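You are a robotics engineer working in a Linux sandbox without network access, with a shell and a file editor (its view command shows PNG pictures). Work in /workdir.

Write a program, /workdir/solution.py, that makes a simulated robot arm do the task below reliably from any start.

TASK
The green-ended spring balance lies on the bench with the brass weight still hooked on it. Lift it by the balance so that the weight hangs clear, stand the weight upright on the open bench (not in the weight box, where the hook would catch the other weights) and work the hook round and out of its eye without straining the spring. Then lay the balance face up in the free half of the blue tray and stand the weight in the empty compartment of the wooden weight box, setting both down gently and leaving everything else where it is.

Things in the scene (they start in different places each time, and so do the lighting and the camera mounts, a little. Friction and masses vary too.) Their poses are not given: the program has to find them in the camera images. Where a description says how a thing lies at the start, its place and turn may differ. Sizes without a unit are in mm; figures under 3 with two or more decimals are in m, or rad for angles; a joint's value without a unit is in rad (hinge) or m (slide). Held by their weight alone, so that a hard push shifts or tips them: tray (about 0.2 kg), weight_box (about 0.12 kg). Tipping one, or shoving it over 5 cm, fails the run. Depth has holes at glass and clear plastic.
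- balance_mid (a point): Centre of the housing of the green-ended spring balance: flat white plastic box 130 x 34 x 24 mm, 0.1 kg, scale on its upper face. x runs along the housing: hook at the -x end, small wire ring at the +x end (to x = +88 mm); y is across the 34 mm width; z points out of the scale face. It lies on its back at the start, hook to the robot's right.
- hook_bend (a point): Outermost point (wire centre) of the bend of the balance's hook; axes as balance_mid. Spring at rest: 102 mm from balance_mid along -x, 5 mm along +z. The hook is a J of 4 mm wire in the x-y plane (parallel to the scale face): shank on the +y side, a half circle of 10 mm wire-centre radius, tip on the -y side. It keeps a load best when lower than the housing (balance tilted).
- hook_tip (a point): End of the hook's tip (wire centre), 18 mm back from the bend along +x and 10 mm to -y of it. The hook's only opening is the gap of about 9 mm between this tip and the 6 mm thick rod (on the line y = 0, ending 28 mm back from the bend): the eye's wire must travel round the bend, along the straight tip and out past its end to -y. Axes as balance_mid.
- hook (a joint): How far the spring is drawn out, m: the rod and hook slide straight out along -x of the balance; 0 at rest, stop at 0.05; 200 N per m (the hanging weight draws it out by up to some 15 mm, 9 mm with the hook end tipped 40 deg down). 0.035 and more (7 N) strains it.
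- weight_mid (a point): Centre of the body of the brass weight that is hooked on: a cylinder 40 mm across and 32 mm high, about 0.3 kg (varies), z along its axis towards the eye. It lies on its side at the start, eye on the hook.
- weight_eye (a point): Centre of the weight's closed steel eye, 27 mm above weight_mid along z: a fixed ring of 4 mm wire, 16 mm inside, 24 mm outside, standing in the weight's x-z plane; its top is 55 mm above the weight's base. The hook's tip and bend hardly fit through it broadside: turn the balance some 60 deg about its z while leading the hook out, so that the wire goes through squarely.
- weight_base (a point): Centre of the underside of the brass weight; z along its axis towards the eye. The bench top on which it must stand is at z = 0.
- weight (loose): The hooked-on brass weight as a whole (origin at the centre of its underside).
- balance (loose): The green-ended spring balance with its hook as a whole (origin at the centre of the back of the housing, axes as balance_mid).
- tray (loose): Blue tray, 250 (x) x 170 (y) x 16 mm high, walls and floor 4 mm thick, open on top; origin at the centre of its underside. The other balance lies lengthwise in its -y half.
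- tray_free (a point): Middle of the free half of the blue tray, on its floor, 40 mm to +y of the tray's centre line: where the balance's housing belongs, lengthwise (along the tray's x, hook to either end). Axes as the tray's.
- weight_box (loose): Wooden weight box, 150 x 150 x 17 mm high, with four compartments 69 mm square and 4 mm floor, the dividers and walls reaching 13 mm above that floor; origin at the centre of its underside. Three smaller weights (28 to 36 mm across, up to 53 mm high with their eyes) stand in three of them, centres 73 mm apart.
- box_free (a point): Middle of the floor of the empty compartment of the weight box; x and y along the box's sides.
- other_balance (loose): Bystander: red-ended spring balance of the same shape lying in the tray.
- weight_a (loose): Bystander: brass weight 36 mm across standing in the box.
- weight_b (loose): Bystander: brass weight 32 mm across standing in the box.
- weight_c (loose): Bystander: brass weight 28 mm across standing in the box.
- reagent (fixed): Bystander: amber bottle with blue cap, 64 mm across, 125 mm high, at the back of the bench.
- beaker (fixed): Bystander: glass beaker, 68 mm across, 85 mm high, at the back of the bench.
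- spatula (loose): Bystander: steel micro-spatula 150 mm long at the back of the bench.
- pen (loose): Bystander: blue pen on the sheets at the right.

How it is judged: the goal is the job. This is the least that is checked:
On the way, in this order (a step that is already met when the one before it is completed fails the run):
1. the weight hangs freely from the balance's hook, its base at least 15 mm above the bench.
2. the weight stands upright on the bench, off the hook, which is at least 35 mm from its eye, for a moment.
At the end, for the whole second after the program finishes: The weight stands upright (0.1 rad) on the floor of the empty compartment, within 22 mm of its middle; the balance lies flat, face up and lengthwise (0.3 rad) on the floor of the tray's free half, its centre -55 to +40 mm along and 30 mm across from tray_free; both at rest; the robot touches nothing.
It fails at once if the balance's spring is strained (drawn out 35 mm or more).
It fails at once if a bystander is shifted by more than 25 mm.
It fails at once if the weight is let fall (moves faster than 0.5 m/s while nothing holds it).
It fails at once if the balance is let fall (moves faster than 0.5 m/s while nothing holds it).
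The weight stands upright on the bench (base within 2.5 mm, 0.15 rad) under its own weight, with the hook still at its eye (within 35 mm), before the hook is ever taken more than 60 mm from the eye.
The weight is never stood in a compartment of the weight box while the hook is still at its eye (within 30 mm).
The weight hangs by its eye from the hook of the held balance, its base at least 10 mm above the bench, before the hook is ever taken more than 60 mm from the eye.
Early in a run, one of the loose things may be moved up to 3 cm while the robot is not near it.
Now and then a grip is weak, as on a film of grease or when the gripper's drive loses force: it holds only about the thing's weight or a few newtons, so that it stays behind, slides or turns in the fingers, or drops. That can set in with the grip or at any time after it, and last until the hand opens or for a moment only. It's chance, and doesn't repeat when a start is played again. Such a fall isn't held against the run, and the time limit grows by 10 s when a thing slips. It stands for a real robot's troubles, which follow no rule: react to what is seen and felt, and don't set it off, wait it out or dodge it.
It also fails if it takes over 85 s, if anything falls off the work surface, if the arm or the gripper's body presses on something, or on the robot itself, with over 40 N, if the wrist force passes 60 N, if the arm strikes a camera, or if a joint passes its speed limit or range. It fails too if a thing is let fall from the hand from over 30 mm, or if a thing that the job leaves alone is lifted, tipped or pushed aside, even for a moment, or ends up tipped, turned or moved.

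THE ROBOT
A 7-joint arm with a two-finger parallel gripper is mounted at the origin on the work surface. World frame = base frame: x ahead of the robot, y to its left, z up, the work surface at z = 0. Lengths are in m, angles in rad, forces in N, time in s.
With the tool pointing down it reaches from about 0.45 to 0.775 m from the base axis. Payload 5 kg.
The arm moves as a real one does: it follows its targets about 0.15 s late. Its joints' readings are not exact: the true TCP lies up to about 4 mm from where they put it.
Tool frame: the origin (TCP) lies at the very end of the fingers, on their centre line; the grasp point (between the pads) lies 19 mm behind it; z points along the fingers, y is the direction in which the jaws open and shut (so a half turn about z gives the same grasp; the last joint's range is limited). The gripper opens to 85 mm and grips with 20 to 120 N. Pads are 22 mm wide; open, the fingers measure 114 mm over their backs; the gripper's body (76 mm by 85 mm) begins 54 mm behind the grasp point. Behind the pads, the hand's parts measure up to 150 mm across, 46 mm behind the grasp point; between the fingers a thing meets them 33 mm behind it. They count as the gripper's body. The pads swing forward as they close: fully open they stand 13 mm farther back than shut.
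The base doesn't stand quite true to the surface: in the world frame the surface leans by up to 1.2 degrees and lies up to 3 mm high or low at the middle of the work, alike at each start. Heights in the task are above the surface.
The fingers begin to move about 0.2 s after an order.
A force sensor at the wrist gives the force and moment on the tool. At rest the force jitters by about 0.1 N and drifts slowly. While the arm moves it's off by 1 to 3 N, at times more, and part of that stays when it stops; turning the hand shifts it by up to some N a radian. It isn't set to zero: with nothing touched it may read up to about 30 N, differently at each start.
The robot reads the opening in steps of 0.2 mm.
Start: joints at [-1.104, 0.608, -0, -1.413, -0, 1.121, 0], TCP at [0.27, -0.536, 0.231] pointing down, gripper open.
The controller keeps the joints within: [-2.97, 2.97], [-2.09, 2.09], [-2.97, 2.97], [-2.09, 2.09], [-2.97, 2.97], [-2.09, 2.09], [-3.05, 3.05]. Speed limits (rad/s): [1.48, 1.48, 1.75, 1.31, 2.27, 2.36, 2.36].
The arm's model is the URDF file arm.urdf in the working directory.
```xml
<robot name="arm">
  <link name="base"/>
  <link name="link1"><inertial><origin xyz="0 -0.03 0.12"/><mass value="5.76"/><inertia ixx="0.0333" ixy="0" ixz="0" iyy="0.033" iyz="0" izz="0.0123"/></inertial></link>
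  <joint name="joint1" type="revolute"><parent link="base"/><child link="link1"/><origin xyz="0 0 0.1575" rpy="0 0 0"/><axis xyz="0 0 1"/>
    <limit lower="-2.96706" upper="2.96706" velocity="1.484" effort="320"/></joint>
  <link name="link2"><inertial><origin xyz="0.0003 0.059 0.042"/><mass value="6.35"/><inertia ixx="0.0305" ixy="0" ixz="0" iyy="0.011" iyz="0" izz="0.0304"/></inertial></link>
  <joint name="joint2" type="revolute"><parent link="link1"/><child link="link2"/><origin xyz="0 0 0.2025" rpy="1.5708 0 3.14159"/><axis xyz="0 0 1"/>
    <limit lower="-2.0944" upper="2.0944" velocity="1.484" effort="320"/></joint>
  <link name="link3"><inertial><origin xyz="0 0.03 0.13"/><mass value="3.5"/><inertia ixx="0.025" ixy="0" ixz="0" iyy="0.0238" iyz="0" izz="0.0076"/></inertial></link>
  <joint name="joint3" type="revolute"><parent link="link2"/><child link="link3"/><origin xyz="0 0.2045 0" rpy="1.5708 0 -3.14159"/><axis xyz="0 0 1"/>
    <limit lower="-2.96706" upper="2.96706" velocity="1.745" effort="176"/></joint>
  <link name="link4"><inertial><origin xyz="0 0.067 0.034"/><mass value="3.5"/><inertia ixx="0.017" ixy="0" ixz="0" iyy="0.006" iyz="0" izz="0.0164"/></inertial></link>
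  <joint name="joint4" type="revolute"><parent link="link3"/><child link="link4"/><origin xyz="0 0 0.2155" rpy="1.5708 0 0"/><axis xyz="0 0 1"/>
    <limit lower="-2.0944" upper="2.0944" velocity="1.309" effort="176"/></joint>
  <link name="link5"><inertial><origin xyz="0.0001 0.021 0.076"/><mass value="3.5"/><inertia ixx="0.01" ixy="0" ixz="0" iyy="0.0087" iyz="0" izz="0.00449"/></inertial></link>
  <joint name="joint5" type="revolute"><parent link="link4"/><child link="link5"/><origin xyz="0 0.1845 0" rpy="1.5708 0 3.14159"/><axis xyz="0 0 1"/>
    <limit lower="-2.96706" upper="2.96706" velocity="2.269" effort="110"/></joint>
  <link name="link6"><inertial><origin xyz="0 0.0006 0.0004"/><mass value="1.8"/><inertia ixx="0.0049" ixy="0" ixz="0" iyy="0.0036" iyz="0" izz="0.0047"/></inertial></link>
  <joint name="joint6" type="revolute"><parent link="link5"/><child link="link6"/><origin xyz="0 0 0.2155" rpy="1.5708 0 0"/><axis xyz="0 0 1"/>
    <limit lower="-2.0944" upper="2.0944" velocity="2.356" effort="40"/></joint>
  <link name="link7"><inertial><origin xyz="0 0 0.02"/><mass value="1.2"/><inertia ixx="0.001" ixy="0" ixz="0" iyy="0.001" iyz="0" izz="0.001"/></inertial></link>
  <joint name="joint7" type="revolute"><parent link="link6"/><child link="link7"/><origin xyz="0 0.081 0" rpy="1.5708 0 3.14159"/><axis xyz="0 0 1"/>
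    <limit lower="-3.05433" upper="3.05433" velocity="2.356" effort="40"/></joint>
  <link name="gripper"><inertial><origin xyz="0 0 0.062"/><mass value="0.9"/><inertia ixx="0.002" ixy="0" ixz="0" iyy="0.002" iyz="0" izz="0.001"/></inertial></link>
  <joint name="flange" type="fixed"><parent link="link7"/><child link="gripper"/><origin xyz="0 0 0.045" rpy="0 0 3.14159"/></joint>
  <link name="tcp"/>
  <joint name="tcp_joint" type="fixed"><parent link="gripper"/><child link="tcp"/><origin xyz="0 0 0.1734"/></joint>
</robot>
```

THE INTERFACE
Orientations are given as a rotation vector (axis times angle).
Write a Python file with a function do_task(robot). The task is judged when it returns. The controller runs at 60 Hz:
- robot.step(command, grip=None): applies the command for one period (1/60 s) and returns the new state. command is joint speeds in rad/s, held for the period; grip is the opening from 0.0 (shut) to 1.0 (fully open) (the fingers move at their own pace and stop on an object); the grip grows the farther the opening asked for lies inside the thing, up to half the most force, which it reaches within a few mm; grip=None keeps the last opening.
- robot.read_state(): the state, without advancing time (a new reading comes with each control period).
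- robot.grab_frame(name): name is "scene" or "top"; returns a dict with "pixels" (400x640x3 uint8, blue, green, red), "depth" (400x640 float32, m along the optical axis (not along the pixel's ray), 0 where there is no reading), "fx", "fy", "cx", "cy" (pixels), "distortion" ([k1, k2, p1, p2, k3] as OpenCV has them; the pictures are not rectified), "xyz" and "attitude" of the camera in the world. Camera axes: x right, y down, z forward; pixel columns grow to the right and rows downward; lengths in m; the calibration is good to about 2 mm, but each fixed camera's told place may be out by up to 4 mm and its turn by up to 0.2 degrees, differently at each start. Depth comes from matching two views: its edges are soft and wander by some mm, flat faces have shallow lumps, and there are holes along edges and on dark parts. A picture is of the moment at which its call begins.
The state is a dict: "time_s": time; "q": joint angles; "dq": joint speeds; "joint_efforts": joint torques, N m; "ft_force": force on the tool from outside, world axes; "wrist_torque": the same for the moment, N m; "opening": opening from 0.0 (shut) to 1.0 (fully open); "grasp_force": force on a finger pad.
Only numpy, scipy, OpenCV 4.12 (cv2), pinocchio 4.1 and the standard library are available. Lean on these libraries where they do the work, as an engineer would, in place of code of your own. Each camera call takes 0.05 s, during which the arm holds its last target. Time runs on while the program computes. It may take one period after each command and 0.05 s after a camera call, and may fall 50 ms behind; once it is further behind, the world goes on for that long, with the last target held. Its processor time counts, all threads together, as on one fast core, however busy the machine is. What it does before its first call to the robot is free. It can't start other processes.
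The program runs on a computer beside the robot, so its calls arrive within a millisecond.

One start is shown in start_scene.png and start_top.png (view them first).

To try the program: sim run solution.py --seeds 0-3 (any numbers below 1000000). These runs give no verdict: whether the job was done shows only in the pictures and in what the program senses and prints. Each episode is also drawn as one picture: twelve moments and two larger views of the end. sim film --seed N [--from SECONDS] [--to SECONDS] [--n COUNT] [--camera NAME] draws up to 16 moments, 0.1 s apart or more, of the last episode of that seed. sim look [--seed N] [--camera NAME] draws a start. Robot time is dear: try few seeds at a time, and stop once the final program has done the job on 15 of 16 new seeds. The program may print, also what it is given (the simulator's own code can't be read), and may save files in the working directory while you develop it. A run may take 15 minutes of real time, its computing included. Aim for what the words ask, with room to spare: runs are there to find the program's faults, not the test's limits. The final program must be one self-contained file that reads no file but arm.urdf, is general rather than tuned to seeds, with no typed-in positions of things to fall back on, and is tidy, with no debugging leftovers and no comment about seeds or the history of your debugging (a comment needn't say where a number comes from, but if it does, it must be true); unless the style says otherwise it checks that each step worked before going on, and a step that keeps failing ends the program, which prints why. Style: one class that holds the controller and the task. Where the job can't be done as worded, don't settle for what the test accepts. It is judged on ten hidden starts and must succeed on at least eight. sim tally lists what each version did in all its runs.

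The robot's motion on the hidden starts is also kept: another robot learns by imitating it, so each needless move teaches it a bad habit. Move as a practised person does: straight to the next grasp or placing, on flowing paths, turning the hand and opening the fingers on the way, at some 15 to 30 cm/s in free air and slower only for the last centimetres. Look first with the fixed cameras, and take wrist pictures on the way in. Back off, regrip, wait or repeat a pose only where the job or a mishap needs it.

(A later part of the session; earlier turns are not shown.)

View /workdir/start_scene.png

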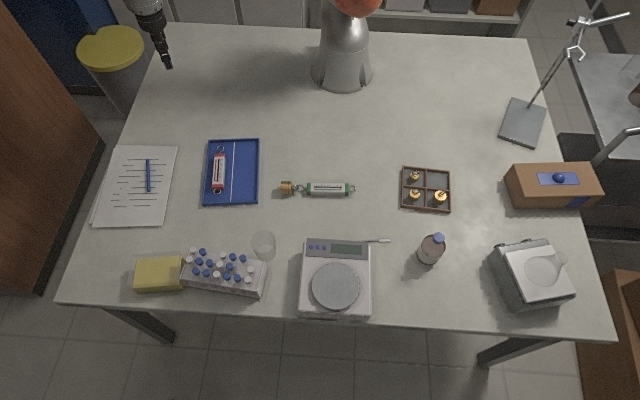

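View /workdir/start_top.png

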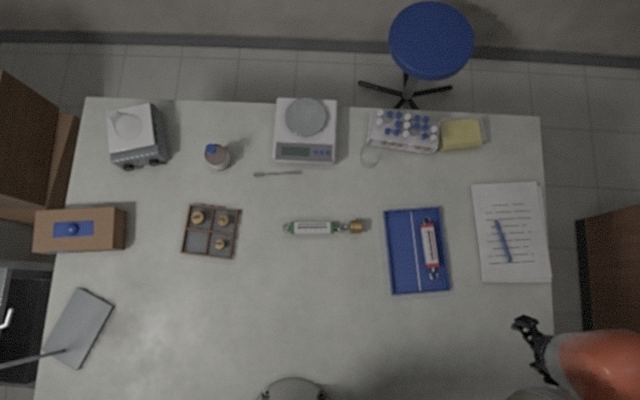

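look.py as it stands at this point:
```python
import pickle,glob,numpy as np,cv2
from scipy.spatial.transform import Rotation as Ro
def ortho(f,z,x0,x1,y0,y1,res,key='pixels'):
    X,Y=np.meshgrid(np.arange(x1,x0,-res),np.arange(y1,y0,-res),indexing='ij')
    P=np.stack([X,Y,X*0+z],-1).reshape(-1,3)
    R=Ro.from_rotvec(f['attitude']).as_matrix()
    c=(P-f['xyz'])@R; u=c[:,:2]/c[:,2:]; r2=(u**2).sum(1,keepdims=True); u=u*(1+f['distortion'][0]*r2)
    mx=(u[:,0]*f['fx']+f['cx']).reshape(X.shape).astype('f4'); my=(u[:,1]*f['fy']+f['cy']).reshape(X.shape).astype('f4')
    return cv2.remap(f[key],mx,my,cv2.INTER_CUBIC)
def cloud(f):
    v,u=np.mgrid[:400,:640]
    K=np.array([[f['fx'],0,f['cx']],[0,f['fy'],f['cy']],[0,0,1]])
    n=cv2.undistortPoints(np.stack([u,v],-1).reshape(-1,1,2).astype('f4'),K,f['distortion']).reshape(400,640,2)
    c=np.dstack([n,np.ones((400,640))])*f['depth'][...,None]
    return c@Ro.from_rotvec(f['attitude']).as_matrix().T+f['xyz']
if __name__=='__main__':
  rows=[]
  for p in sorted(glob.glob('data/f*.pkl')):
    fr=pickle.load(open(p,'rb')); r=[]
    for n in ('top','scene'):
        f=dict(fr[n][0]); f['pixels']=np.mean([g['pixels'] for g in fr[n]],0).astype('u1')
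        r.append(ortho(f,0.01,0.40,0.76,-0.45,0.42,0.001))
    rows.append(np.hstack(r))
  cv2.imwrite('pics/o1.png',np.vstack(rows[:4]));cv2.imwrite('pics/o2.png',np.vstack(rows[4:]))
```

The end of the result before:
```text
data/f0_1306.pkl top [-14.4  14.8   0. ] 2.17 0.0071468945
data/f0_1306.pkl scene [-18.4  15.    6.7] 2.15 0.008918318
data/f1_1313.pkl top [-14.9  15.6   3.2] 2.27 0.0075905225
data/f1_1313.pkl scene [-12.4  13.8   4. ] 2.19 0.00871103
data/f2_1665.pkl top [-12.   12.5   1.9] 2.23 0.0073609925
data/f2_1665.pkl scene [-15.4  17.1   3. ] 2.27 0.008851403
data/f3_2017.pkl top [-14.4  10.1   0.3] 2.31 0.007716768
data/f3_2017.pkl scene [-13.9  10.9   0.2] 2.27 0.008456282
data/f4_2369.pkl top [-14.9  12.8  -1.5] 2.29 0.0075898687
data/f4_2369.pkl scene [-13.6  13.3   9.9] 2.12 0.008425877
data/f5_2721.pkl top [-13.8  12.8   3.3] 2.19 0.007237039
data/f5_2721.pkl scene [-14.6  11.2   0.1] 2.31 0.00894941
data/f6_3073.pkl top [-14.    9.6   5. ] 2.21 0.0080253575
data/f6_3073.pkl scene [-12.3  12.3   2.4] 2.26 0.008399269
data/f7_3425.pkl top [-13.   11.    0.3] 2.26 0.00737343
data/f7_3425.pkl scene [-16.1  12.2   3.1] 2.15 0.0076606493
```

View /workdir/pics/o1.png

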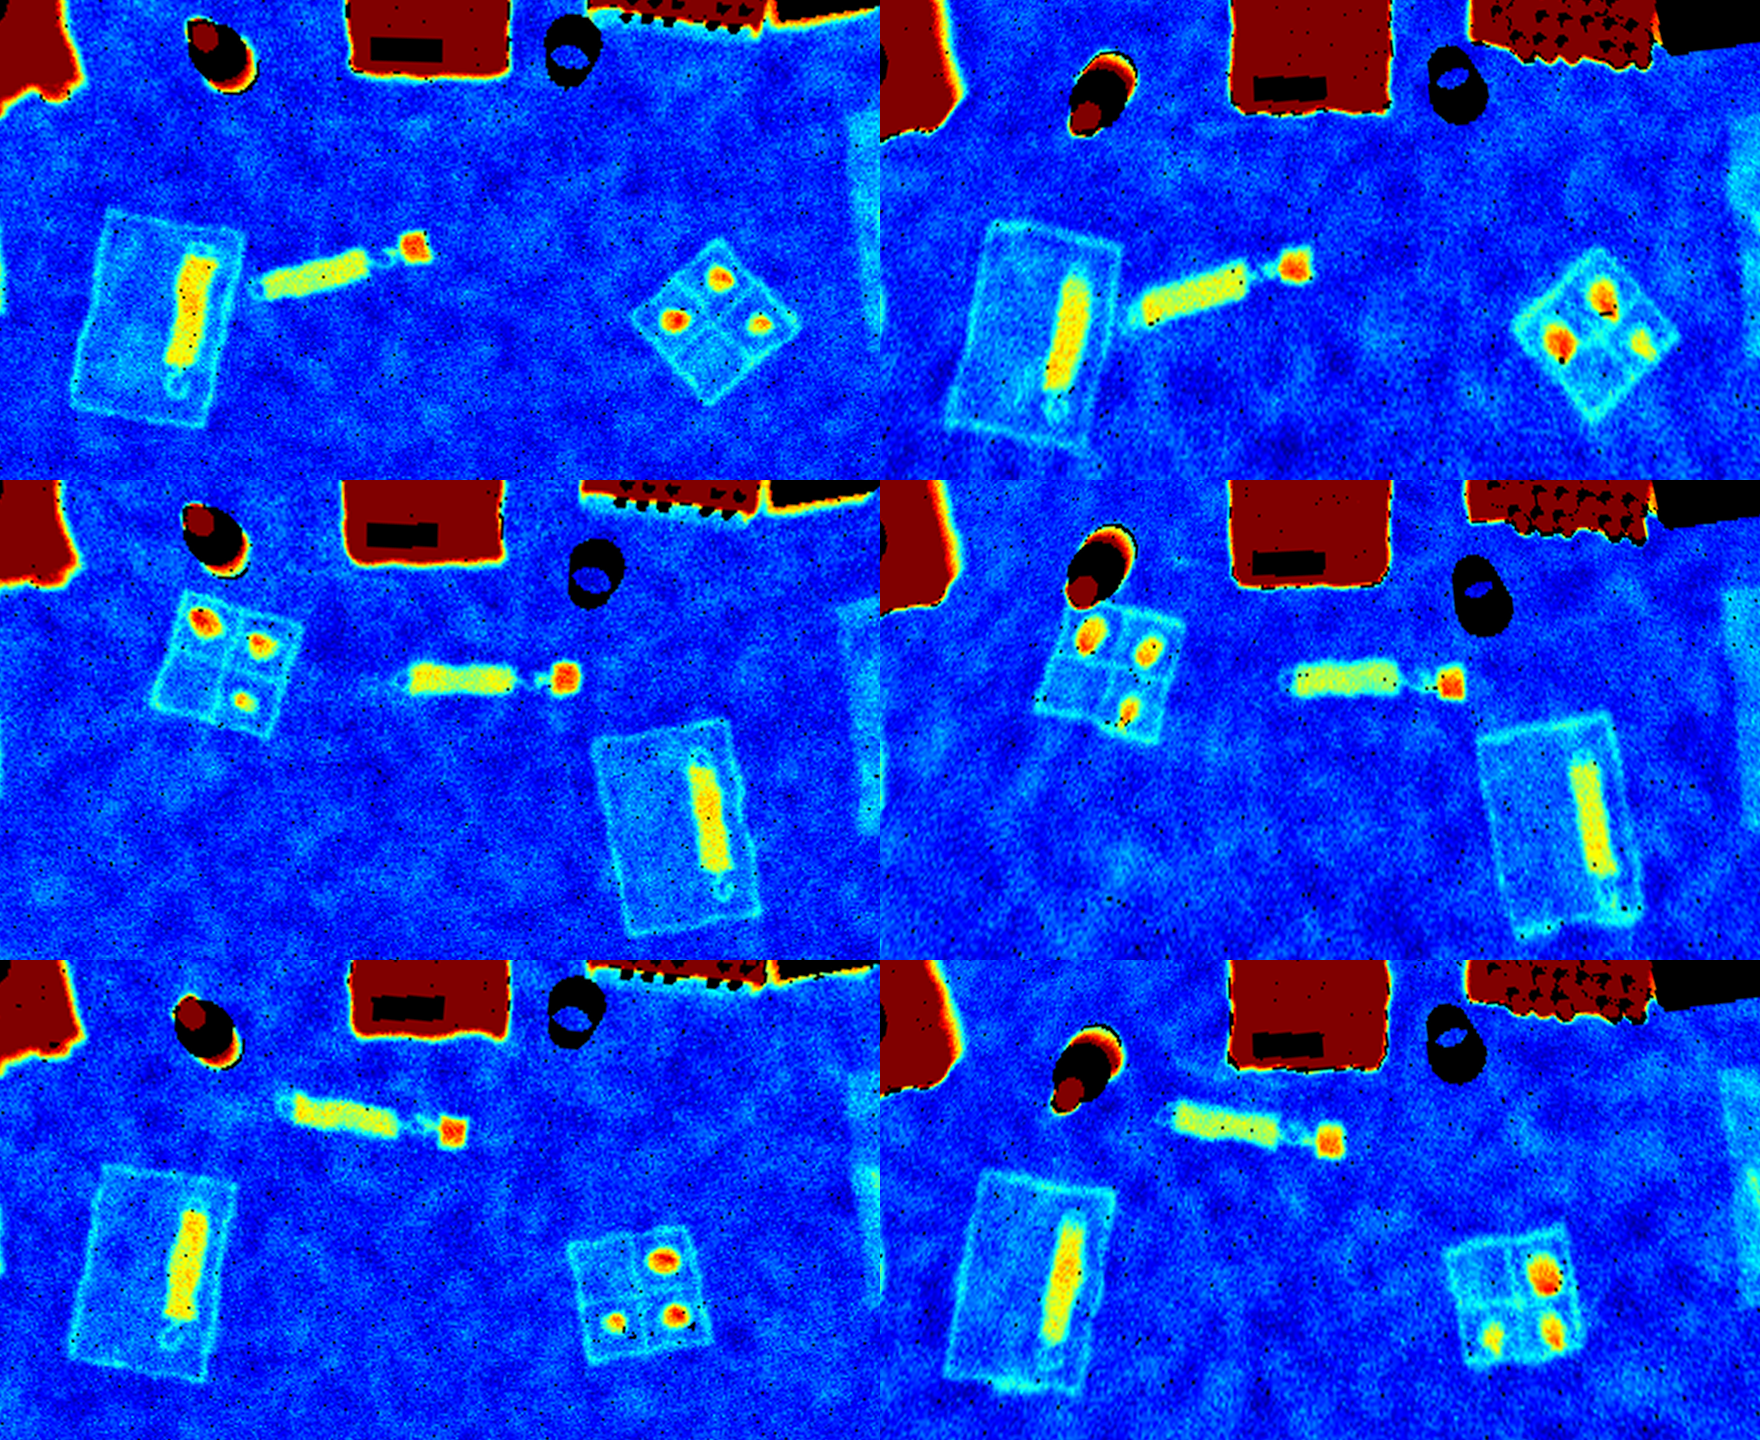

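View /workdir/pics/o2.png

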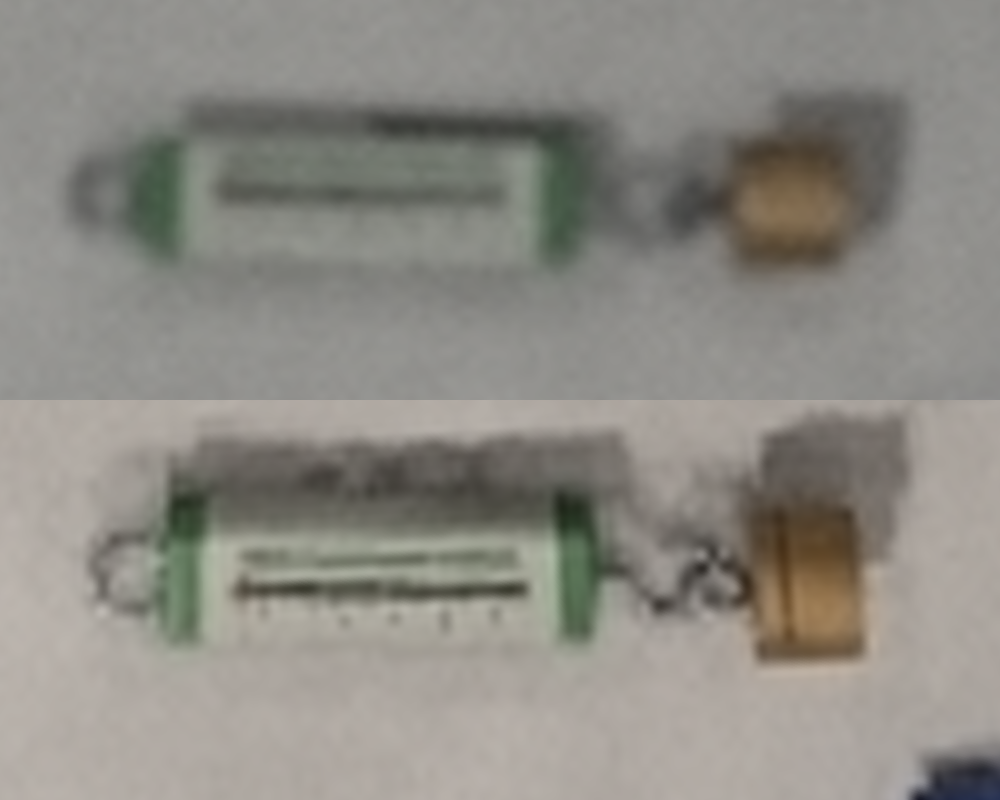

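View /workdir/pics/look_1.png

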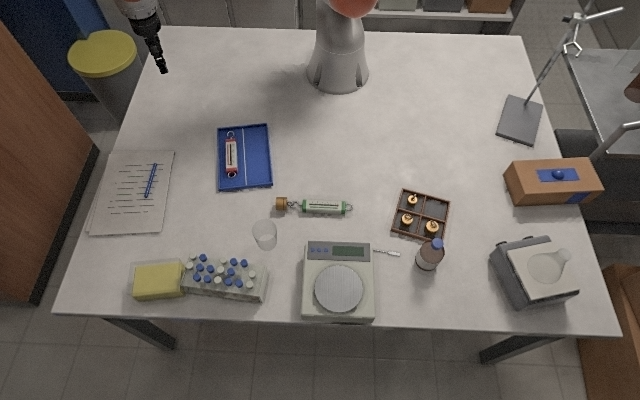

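```bash
cd /workdir; cat > l3.py <<'E'
from look import *
rows=[]
for p in sorted(glob.glob('data/f*.pkl'))[:6]:
    fr=pickle.load(open(p,'rb')); r=[]
    for n in ('top','scene'):
        f=dict(fr[n][0]); im=ortho(f,0.02,0.3,0.76,-0.45,0.45,0.002).astype('f4')
        im/=np.median(im.reshape(-1,3),0); s=im.sum(2)+0.15; b,g,rr=im.transpose(2,0,1)
        green=(g-np.maximum(b,rr))/s; blue=(b-np.maximum(g,rr))/s; warm=(rr-b)/s; brass=(g-b)/s; brown=(rr-g)/s
        r+= [np.dstack([blue*3,green*8,brown*6]),np.dstack([brass*5]*3)]
    rows.append(np.hstack(r))
cv2.imwrite('pics/o1.png',np.clip(np.vstack(rows)*255,0,255).astype('u1'))
E
python3 l3.py; python3 -c "
import pinocchio as pin,numpy as np
m=pin.buildModelFromUrdf('arm.urdf');d=m.createData();q=np.array([-1.104, 0.608, -0, -1.413, -0, 1.121, 0]);pin.framesForwardKinematics(m,d,q);print(d.oMf[m.getFrameId('tcp')])"
```

View /workdir/pics/o1.png

```text
  R =
     0.45003    -0.893014 -0.000182832
   -0.893013     -0.45003  0.000366982
    -0.00041 -1.88136e-06           -1
  p =  0.269987 -0.535751  0.231271
```

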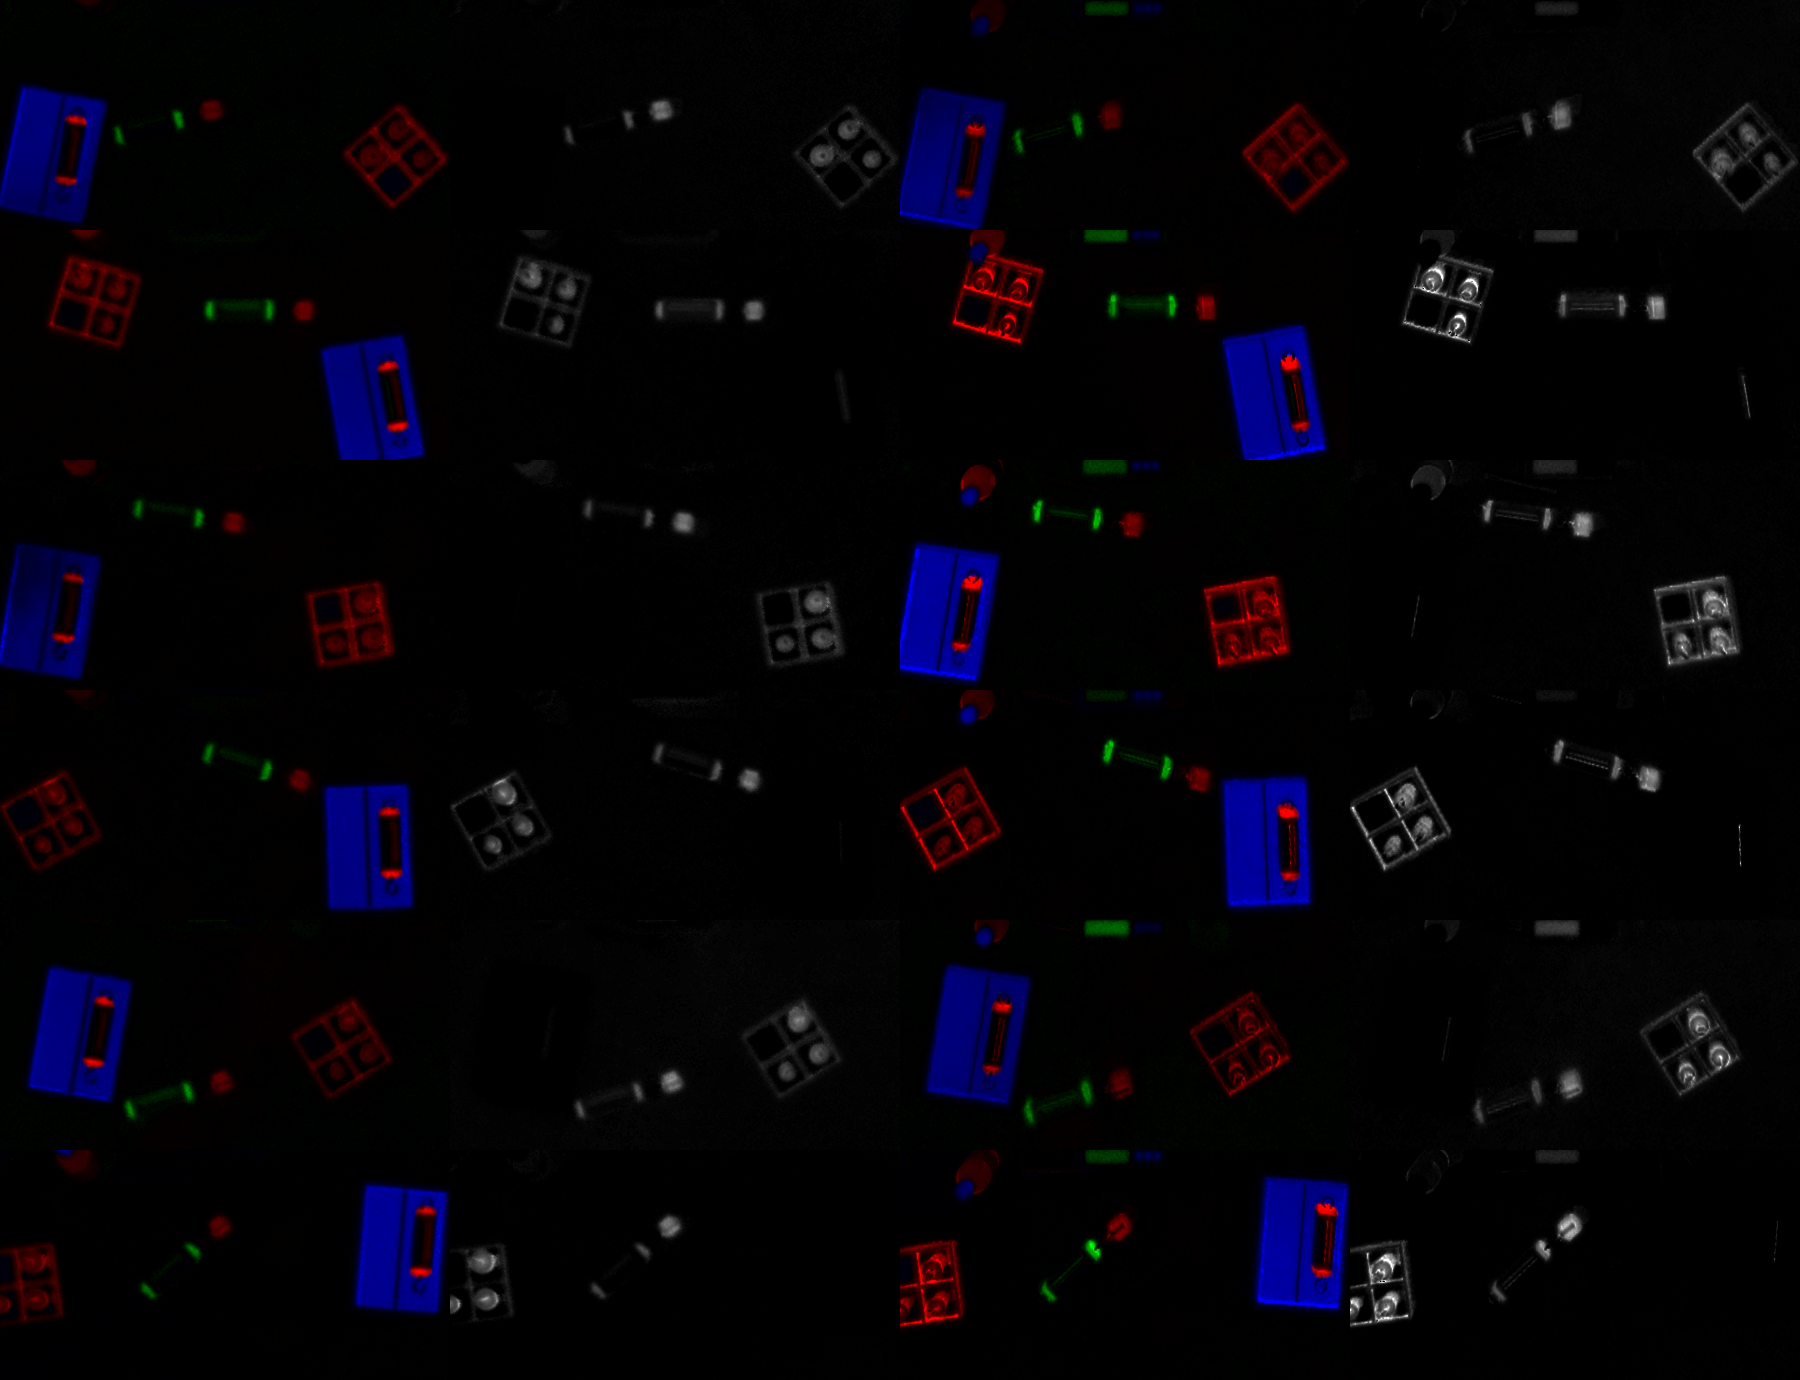

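```bash
cd /workdir; cat > core.py <<'E'
import cv2
import numpy as np
import pinocchio as pin
from scipy.optimize import minimize
from scipy.spatial.transform import Rotation

DT = 1 / 60
UP = np.array([0.0, 0.0, 1.0])
FULL_OPENING = 0.085
JOINT_RANGE = np.array([2.97, 2.09, 2.97, 2.09, 2.97, 2.09, 3.05]) - 0.02
JOINT_SPEED = 0.8 * np.array([1.48, 1.48, 1.75, 1.31, 2.27, 2.36, 2.36])
CELL = 0.002
MAP_X, MAP_Y = np.meshgrid(np.arange(0.22, 0.86, CELL), np.arange(-0.58, 0.58, CELL), indexing="ij")
MAP_XY = np.dstack([MAP_X, MAP_Y])

def heading(yaw):
    return np.array([np.cos(yaw), np.sin(yaw), 0.0])
def wrap(a, period=2*np.pi):
    return (a + period / 2) % period - period / 2
def attitude(yaw, tilt=0.0, roll=0.0):
    return pin.rpy.rpyToMatrix(roll, -tilt, yaw)

class Core:
    def __init__(self, robot):
        cv2.setNumThreads(1)
        self.robot = robot
        self.model = pin.buildModelFromUrdf("arm.urdf")
        self.data = self.model.createData()
        self.tcp = self.model.getFrameId("tcp")
        self.cameras = {}
        self.state = robot.read_state()
        self.q = np.array(self.state["q"])
        self.opening = FULL_OPENING

    def calibrate(self):
        planes = []
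        for name in ("top", "scene"):
            frame = self.robot.grab_frame(name)
            matrix = np.array([[frame["fx"], 0, frame["cx"]], [0, frame["fy"], frame["cy"]], [0, 0, 1]])
            rows, cols = np.indices(frame["depth"].shape, np.float32)
            k1 = frame["distortion"][0]
            flat = cv2.undistortPoints(np.dstack([cols, rows]).reshape(-1, 1, 2), matrix, frame["distortion"])
            rays = np.dstack([flat.reshape(*rows.shape, 2), np.ones_like(rows)])
            mount = pin.SE3(Rotation.from_rotvec(frame["attitude"]).as_matrix(), np.array(frame["xyz"]))
            points = (rays * frame["depth"][..., None])[::2, ::2].reshape(-1, 3) @ mount.rotation.T + mount.translation
            points = points[(abs(points - [0.5, 0, 0]) < [0.25, 0.5, 0.025]).all(1)]
            for _ in range(5):
                terms = np.c_[points[:, :2], np.ones(len(points))]
                plane = np.linalg.lstsq(terms, points[:, 2], rcond=None)[0]
                error = points[:, 2] - terms @ plane
                points = points[abs(error) < 2.2 * error.std()]
            planes.append(plane)
            mount = self.plane_frame(plane).actInv(mount)
            self.cameras[name] = dict(matrix=matrix, distortion=np.array(frame["distortion"]), mount=mount,
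                                      rays=(rays @ mount.rotation.T).astype(np.float32))
        self.bench = self.plane_frame(np.average(planes, axis=0, weights=[2, 1]))

    @staticmethod
    def plane_frame(plane):
        turn = Rotation.from_rotvec([plane[1], -plane[0], 0]).as_matrix()
        return pin.SE3(turn, plane[2] * UP)

    def view(self, name):
        frame = self.robot.grab_frame(name)
        camera = self.cameras[name]
        colour = frame["pixels"].astype(np.float32)
        colour /= np.median(colour[130:270:4, 160:480:4].reshape(-1, 3), axis=0).astype(np.float32)
        b, g, r = cv2.split(colour)
        total = b + g + r + 0.15
        return dict(camera, depth=frame["depth"], green=(g - np.maximum(b, r)) / total, blue=(b - np.maximum(g, r)) / total,
                    red=(r - g) / total, yellow=(np.minimum(g, r) - b) / total, light=total/3.15)

    @staticmethod
    def project(view, points):
        local = (points - view["mount"].translation) @ view["mount"].rotation
        flat = local[..., :2] / local[..., 2:]
        r2 = (flat ** 2).sum(-1, keepdims=True)
        k1, k2 = view["distortion"][:2]
        return (flat * (1 + r2 * (k1 + k2 * r2)) * view["matrix"].diagonal()[:2] + view["matrix"][:2, 2]).astype(np.float32)

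    def sample(self, view, channel, points):
        return cv2.remap(view[channel], self.project(view, np.atleast_2d(points)[None] if points.ndim<3 else points), None, cv2.INTER_LINEAR)

    def plan_view(self, view, channel, height):
        return self.sample(view, channel, np.dstack([MAP_XY, np.full_like(MAP_X, height)]))

    @staticmethod
    def at_height(view, ray, height):
        origin = view["mount"].translation
        return origin + ray * (height - origin[2]) / ray[2]

    def blobs(self, view, channel, threshold, least):
        """Patches of one colour over the work area: (mean ray, position by depth, area in m^2)."""
        mask = (cv2.blur(view[channel], (2, 2)) > threshold).astype(np.uint8) if False else (view[channel] > threshold).astype(np.uint8)
        count, labels, stats, _ = cv2.connectedComponentsWithStats(mask)
        found = []
        for i in np.flatnonzero(stats[1:, 4] >= least) + 1:
            x, y, w, h, area = stats[i]
            window = np.s_[y:y + h, x:x + w]
            inside = labels[window] == i
            depth = view["depth"][window][inside]
            if not depth.any():
                continue
            depth = np.median(depth[depth > 0])
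            ray = np.average(view["rays"][window][inside], axis=0, weights=np.minimum(view[channel][window][inside], 2 * threshold))
            point = view["mount"].translation + ray * depth
            if 0.25 < point[0] < 0.78 and abs(point[1]) < 0.56 and -0.02 < point[2] < 0.25:
                found.append((ray, point, area * (depth / view["matrix"][0, 0]) ** 2))
        return found

    def find_balance(self, view):
        caps = [b for b in self.blobs(view, "green", 0.035, 10) if b[2] < 0.0016]
        pairs = [(abs(np.linalg.norm(a[1] - b[1]) - 0.12), a, b) for i, a in enumerate(caps) for b in caps[:i]]
        if not pairs or min(p[0] for p in pairs) > 0.02:
            return None
        _, a, b = min(pairs, key=lambda p: p[0])
        ends = [self.at_height(view, c[0], 0.020) for c in (a, b)]
        return ends, [a[2], b[2]]

    def fit_outline(self, view, channel, height, inside, outside, start, cap):
        def cost(p):
            turn = attitude(p[2] / 100)
            points = np.vstack([inside, outside]) @ turn[:2, :2].T + p[:2] / 1000
            values = np.minimum(self.sample(view, channel, np.c_[points, np.full(len(points), height)])[0], cap)
            return values[len(inside):].mean() - values[:len(inside)].mean()
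        start = np.array(start) * [1000, 1000, 100]
        result = minimize(cost, start, method="Nelder-Mead", options=dict(initial_simplex=np.vstack([start, start + 4 * np.eye(3)]), xatol=0.3, fatol=1e-3))
        return result.x / [1000, 1000, 100], -result.fun / cap

    @staticmethod
    def rectangle(half_x, half_y):
        t = np.linspace(-1, 1, 30)[:, None]
        sides = np.vstack([t * [1, 0] + [0, 1], t * [0, 1] + [1, 0]])
        return np.vstack([sides, -sides]) * [half_x, half_y]

    def largest_patch(self, mask, size):
        contours, _ = cv2.findContours(mask.astype(np.uint8), cv2.RETR_EXTERNAL, cv2.CHAIN_APPROX_SIMPLE)
        best = None
        for contour in contours:
            corners = cv2.boxPoints(cv2.minAreaRect(contour))[:, ::-1] * CELL + MAP_XY[0, 0]
            long, short = sorted([corners[1] - corners[0], corners[2] - corners[1]], key=np.linalg.norm, reverse=True)
            misfit = abs(np.linalg.norm(long) - size[0]) + abs(np.linalg.norm(short) - size[1])
            if misfit < 0.08 and (best is None or misfit < best[0]):
                best = misfit, [*corners.mean(0), np.arctan2(long[1], long[0])]
        return best and best[1]

    def find_tray(self, view, guess=None):
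        guess = guess if guess is not None else self.largest_patch(self.plan_view(view, "blue", 0.012) > 0.08, (0.25, 0.17))
        if guess is None:
            return None
        pose, quality = self.fit_outline(view, "blue", 0.012, self.rectangle(0.122, 0.082), self.rectangle(0.130, 0.090), guess, 0.15)
        strip = np.linspace([-0.06, 0.04, 0.025], [0.06, 0.04, 0.025], 30)
        blue = [self.sample(view, "blue", strip @ attitude(yaw).T + [*pose[:2], 0]).mean() for yaw in (pose[2], pose[2] + np.pi)]
        pose[2] = wrap(pose[2] + np.pi * np.argmax(blue))
        return pose, quality

    def find_box(self, view, guess=None):
        guess = guess if guess is not None else self.largest_patch(self.plan_view(view, "red", 0.014) > 0.035, (0.155, 0.155))
        if guess is None:
            return None
        walls = np.vstack([self.rectangle(0.073, 0.073), self.rectangle(0.073, 0.0), self.rectangle(0.0, 0.073)])
        pose, quality = self.fit_outline(view, "red", 0.014, walls, np.vstack([self.rectangle(0.083, 0.083),self.rectangle(0.063, 0.063)]), guess, 0.12)
        disc = np.vstack([self.rectangle(r, r) for r in (0.005, 0.012)]) + 0.0365
        disc = np.c_[disc, np.full(len(disc), 0.025)]
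        turns = pose[2] + np.arange(4) * np.pi / 2
        brass = [self.sample(view, "yellow", disc @ attitude(yaw).T + [*pose[:2], 0]).mean() for yaw in turns]
        pose[2] = wrap(turns[np.argmin(brass)])
        return pose, quality, np.round(brass,2)

    def find_weight(self, view):
        return [(np.round(self.at_height(view,b[0],0.022)*1000,1),round(b[1][2]*1000),round(b[2]*1e6)) for b in self.blobs(view, "yellow", 0.07, 40)]

    # motion
    def hand(self, q):
        pin.framesForwardKinematics(self.model, self.data, q)
        return self.bench.actInv(self.data.oMf[self.tcp])

    def solve(self, pose, q, rounds=2):
        goal = self.bench * pose
        for _ in range(rounds):
            jac = pin.computeFrameJacobian(self.model, self.data, q, self.tcp, pin.LOCAL)
            error = pin.log6(pin.updateFramePlacement(self.model, self.data, self.tcp).actInv(goal)).vector
            free = [0, 1, 3, 4, 5, 6]
            q = q.copy()
            q[free] += np.linalg.solve(jac[:, free].T @ jac[:, free] + 1e-6 * np.eye(6), jac[:, free].T @ error)
        return q

    def step(self, q):
        speed = (np.clip(q, -JOINT_RANGE, JOINT_RANGE) - self.q) / DT
        speed /= max(1.0, np.max(abs(speed) / JOINT_SPEED))
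        self.q = self.q + speed * DT
        self.state = self.robot.step(speed, self.opening / FULL_OPENING)

    def wait(self, seconds):
        for _ in range(round(seconds / DT)):
            self.step(self.q)

    def carry(self, point):
        """Steer the given point of the hand (x along the pads, z up the fingers, from the TCP) from now on."""
        self.tool = pin.SE3(np.diag([1.0, -1, -1]), -np.array(point, float))
        now = self.hand(self.q) * self.tool.inverse()
        roll, pitch, yaw = pin.rpy.matrixToRpy(now.rotation)
        self.pose = np.r_[now.translation, yaw, -pitch, roll]

    def move(self, *legs, blend=0.35, stop=None):
        poses = [self.pose]
        for goal, speed in legs:
            goal = np.r_[goal, np.zeros(6 - len(goal))]
            change = goal - poses[-1]
            seconds = max(np.linalg.norm(change[:3]), 0.2 * np.linalg.norm(change[3:])) / speed
            poses += list(np.linspace(poses[-1], goal, max(1, round(seconds / DT)) + 1)[1:])
        kernel = np.hanning(round(blend / DT) + 2)[1:-1]
        padded = np.pad(poses, ((len(kernel) - 1,) * 2, (0, 0)), "edge")
        for pose in np.transpose([np.convolve(c, kernel / kernel.sum(), "valid") for c in padded.T]):
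            self.pose = pose
            self.step(self.solve(pin.SE3(attitude(*pose[3:]), pose[:3]) * self.tool, self.q))
            if stop and stop():
                return True
        return False
E
cat > t1.py <<'E'
import pickle,glob,time,numpy as np
from core import *
np.set_printoptions(suppress=True,precision=1,linewidth=200)
class R:
    def __init__(s,fr): s.fr=fr; s.i=0
    def read_state(s): return dict(q=np.zeros(7))
    def grab_frame(s,n): return s.fr[n][s.i]
for p in sorted(glob.glob('data/f*.pkl')):
    r=R(pickle.load(open(p,'rb'))); c=Core(r); t=time.time(); c.calibrate(); print(p,time.time()-t)
    for n in('top','scene'):
        t=time.time(); v=c.view(n); t1=time.time(); b=c.find_balance(v); t2=time.time(); tr=c.find_tray(v); t3=time.time();bx=c.find_box(v); t4=time.time();w=c.find_weight(v)
        e=np.array(b[0])*1000
        print(' ',n,e.mean(0)[:2],round(np.linalg.norm(e[0]-e[1]),1),round(np.degrees(wrap(np.arctan2(*(e[0]-e[1])[1::-1])-np.pi/2,np.pi)),1),np.array(b[1])*1e6,'tray',tr and (tr[0]*[1e3,1e3,57.3],round(tr[1],2)),'box',bx and (bx[0]*[1e3,1e3,57.3],round(bx[1],2),bx[2]*100),np.diff([t,t1,t2,t3,t4])*1000)
        print('      ',[x for x in w if np.linalg.norm(x[0]-e.mean(0))<160])
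E
OMP_NUM_THREADS=1 python3 t1.py
```

```text
data/f0_1306.pkl 0.09126067161560059
  top [505.4 153.1] 123.3 15.3 [234.8 382.5] tray (array([452.6, 348.4, -10.7]), np.float64(0.6)) box (array([ 449. , -342.6,  129.8]), np.float64(0.25), array([-2.,  4.,  5.,  5.], dtype=float32)) [ 3.2  1.5 25.3 20.6]
       [(array([539.4,  29.9,  22. ]), 36, 608)]
  scene [501.4 153. ] 120.2 15.1 [461.4 263. ] tray (array([446.4, 346.7, -11.3]), np.float64(0.58)) box (array([ 447.4, -339.8,  131. ]), np.float64(0.29), array([ 6., -1.,  4.,  6.], dtype=float32)) [ 4.3  1.4 16.4 15.3]
       [(array([532.2,  29.9,  22. ]), 33, 594)]
data/f1_1313.pkl 0.05873894691467285
  top [600.  -27.9] 119.4 -0.0 [371.3 410.9] tray (array([ 416.9, -296.1,   10. ]), np.float64(0.62)) box (array([619.8, 260.3,  74. ]), np.float64(0.24), array([ 3.,  5.,  6., -1.], dtype=float32)) [ 3.7  1.4 18.6 16.3]
       [(array([ 598.7, -156.3,   22. ]), 36, 452)]
  scene [612.6 -33.8] 118.0 -1.2 [440.2 460.2] tray (array([ 425.6, -300. ,   10. ]), np.float64(0.65)) box (array([648. , 247.5,  73.6]), np.float64(0.18), array([ 6.,  7.,  8., -1.], dtype=float32)) [ 2.4  1.  19.7 20.3]
       [(array([ 608.6, -162.3,   22. ]), 31, 891)]
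data/f2_1665.pkl 0.05628180503845215
  top [653.4 113.4] 121.9 -8.9 [373.7 265.8] tray (array([459.6, 353.5,  -9.8]), np.float64(0.53)) box (array([ 431.6, -252.3,    9.1]), np.float64(0.23), array([ 4.,  5.,  7., -1.], dtype=float32)) [ 3.1  1.3 15.5 16.2]
       [(array([635.7, -16. ,  22. ]), 37, 646)]
  scene [653.1 116. ] 119.4 -8.0 [497.4 474.5] tray (array([458.5, 357.4,  -9.6]), np.float64(0.7)) box (array([ 438.6, -246.7,    8.8]), np.float64(0.38), array([-1.,  7.,  8.,  9.], dtype=float32)) [ 2.7  1.  14.1 16.9]
       [(array([632.8, -13.2,  22. ]), 30, 952)]
data/f3_2017.pkl 0.059594154357910156
  top [616.8 -24.1] 121.6 -18.0 [425.1 286.4] tray (array([ 445.9, -288.4,    1.8]), np.float64(0.62)) box None [ 3.   1.2 16.7 14.6]
       [(array([ 580.7, -148.3,   22. ]), 37, 555)]
  scene [621.2 -23.6] 120.9 -16.6 [591.5 528.2] tray (array([ 449.8, -284.9,    1.9]), np.float64(0.68)) box (array([504.9, 352.3,  28.6]), np.float64(0.5), array([ 6.,  7.,  9., -2.], dtype=float32)) [ 2.5  1.  18.1 17.6]
       [(array([ 581.9, -147.8,   22. ]), 30, 1027)]
data/f4_2369.pkl 0.06009173393249512
  top [399.3 132.6] 120.7 17.7 [309.9 415.8] tray (array([533.7, 292.8,  -9.9]), np.float64(0.64)) box None [ 2.7  1.  15.1 10.6]
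       [(array([438.2,   8. ,  22. ]), 36, 737)]
  scene [408.  133.8] 119.7 19.3 [374.8 264.8] tray (array([535.9, 294.8,  -9.6]), np.float64(0.59)) box None [ 2.8  1.  15.2 10.9]
       [(array([442.4,   9.5,  22. ]), 34, 499)]
data/f5_2721.pkl 0.0630958080291748
  top [519.1 109.2] 121.2 41.6 [228.  290.6] tray (array([ 563.9, -354.6,   -5.2]), np.float64(0.64)) box None [ 2.6  1.1 14.6 11.2]
       [(array([607.1,  11.3,  22. ]), 36, 635)]
  scene [519.4 109.7] 123.5 43.5 [691.6 350. ] tray (array([ 567.4, -357. ,   -4.7]), np.float64(0.68)) box (array([491.9, 409.3,   8.3]), np.float64(0.6), array([-2.,  8., 10., 10.], dtype=float32)) [ 2.6  0.9 13.5 15.1]
       [(array([607.9,  11.2,  22. ]), 31, 1189)]
data/f6_3073.pkl 0.06428241729736328
  top [551.4  69.6] 120.2 21.5 [197.2 236.4] tray (array([458.6, 268.6,  -2.6]), np.float64(0.55)) box None [ 2.9  1.  15.  11.4]
       []
  scene [560.2  72.9] 121.2 22.5 [421.2 238.3] tray (array([462.2, 270.4,  -2.4]), np.float64(0.49)) box (array([ 470.7, -386.3,   59.1]), np.float64(0.69), array([-1.,  7.,  8.,  9.], dtype=float32)) [ 2.3  1.  14.1 15. ]
       [(array([605.2, -48.3,  22. ]), 36, 539)]
data/f7_3425.pkl 0.06188845634460449
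  top [550.1 -72.9] 121.5 0.4 [306.4 305.2] tray (array([ 446.5, -337.6,   -6.2]), np.float64(0.73)) box None [ 2.7  1.  16.  13. ]
       [(array([ 553. , -202.9,   22. ]), 35, 526)]
  scene [556.2 -70. ] 119.3 1.0 [523.2 433.6] tray (array([ 447.2, -334.4,   -6.2]), np.float64(0.65)) box None [ 2.6  1.  15.7 12.7]
       [(array([ 555.8, -202.3,   22. ]), 32, 736)]
```

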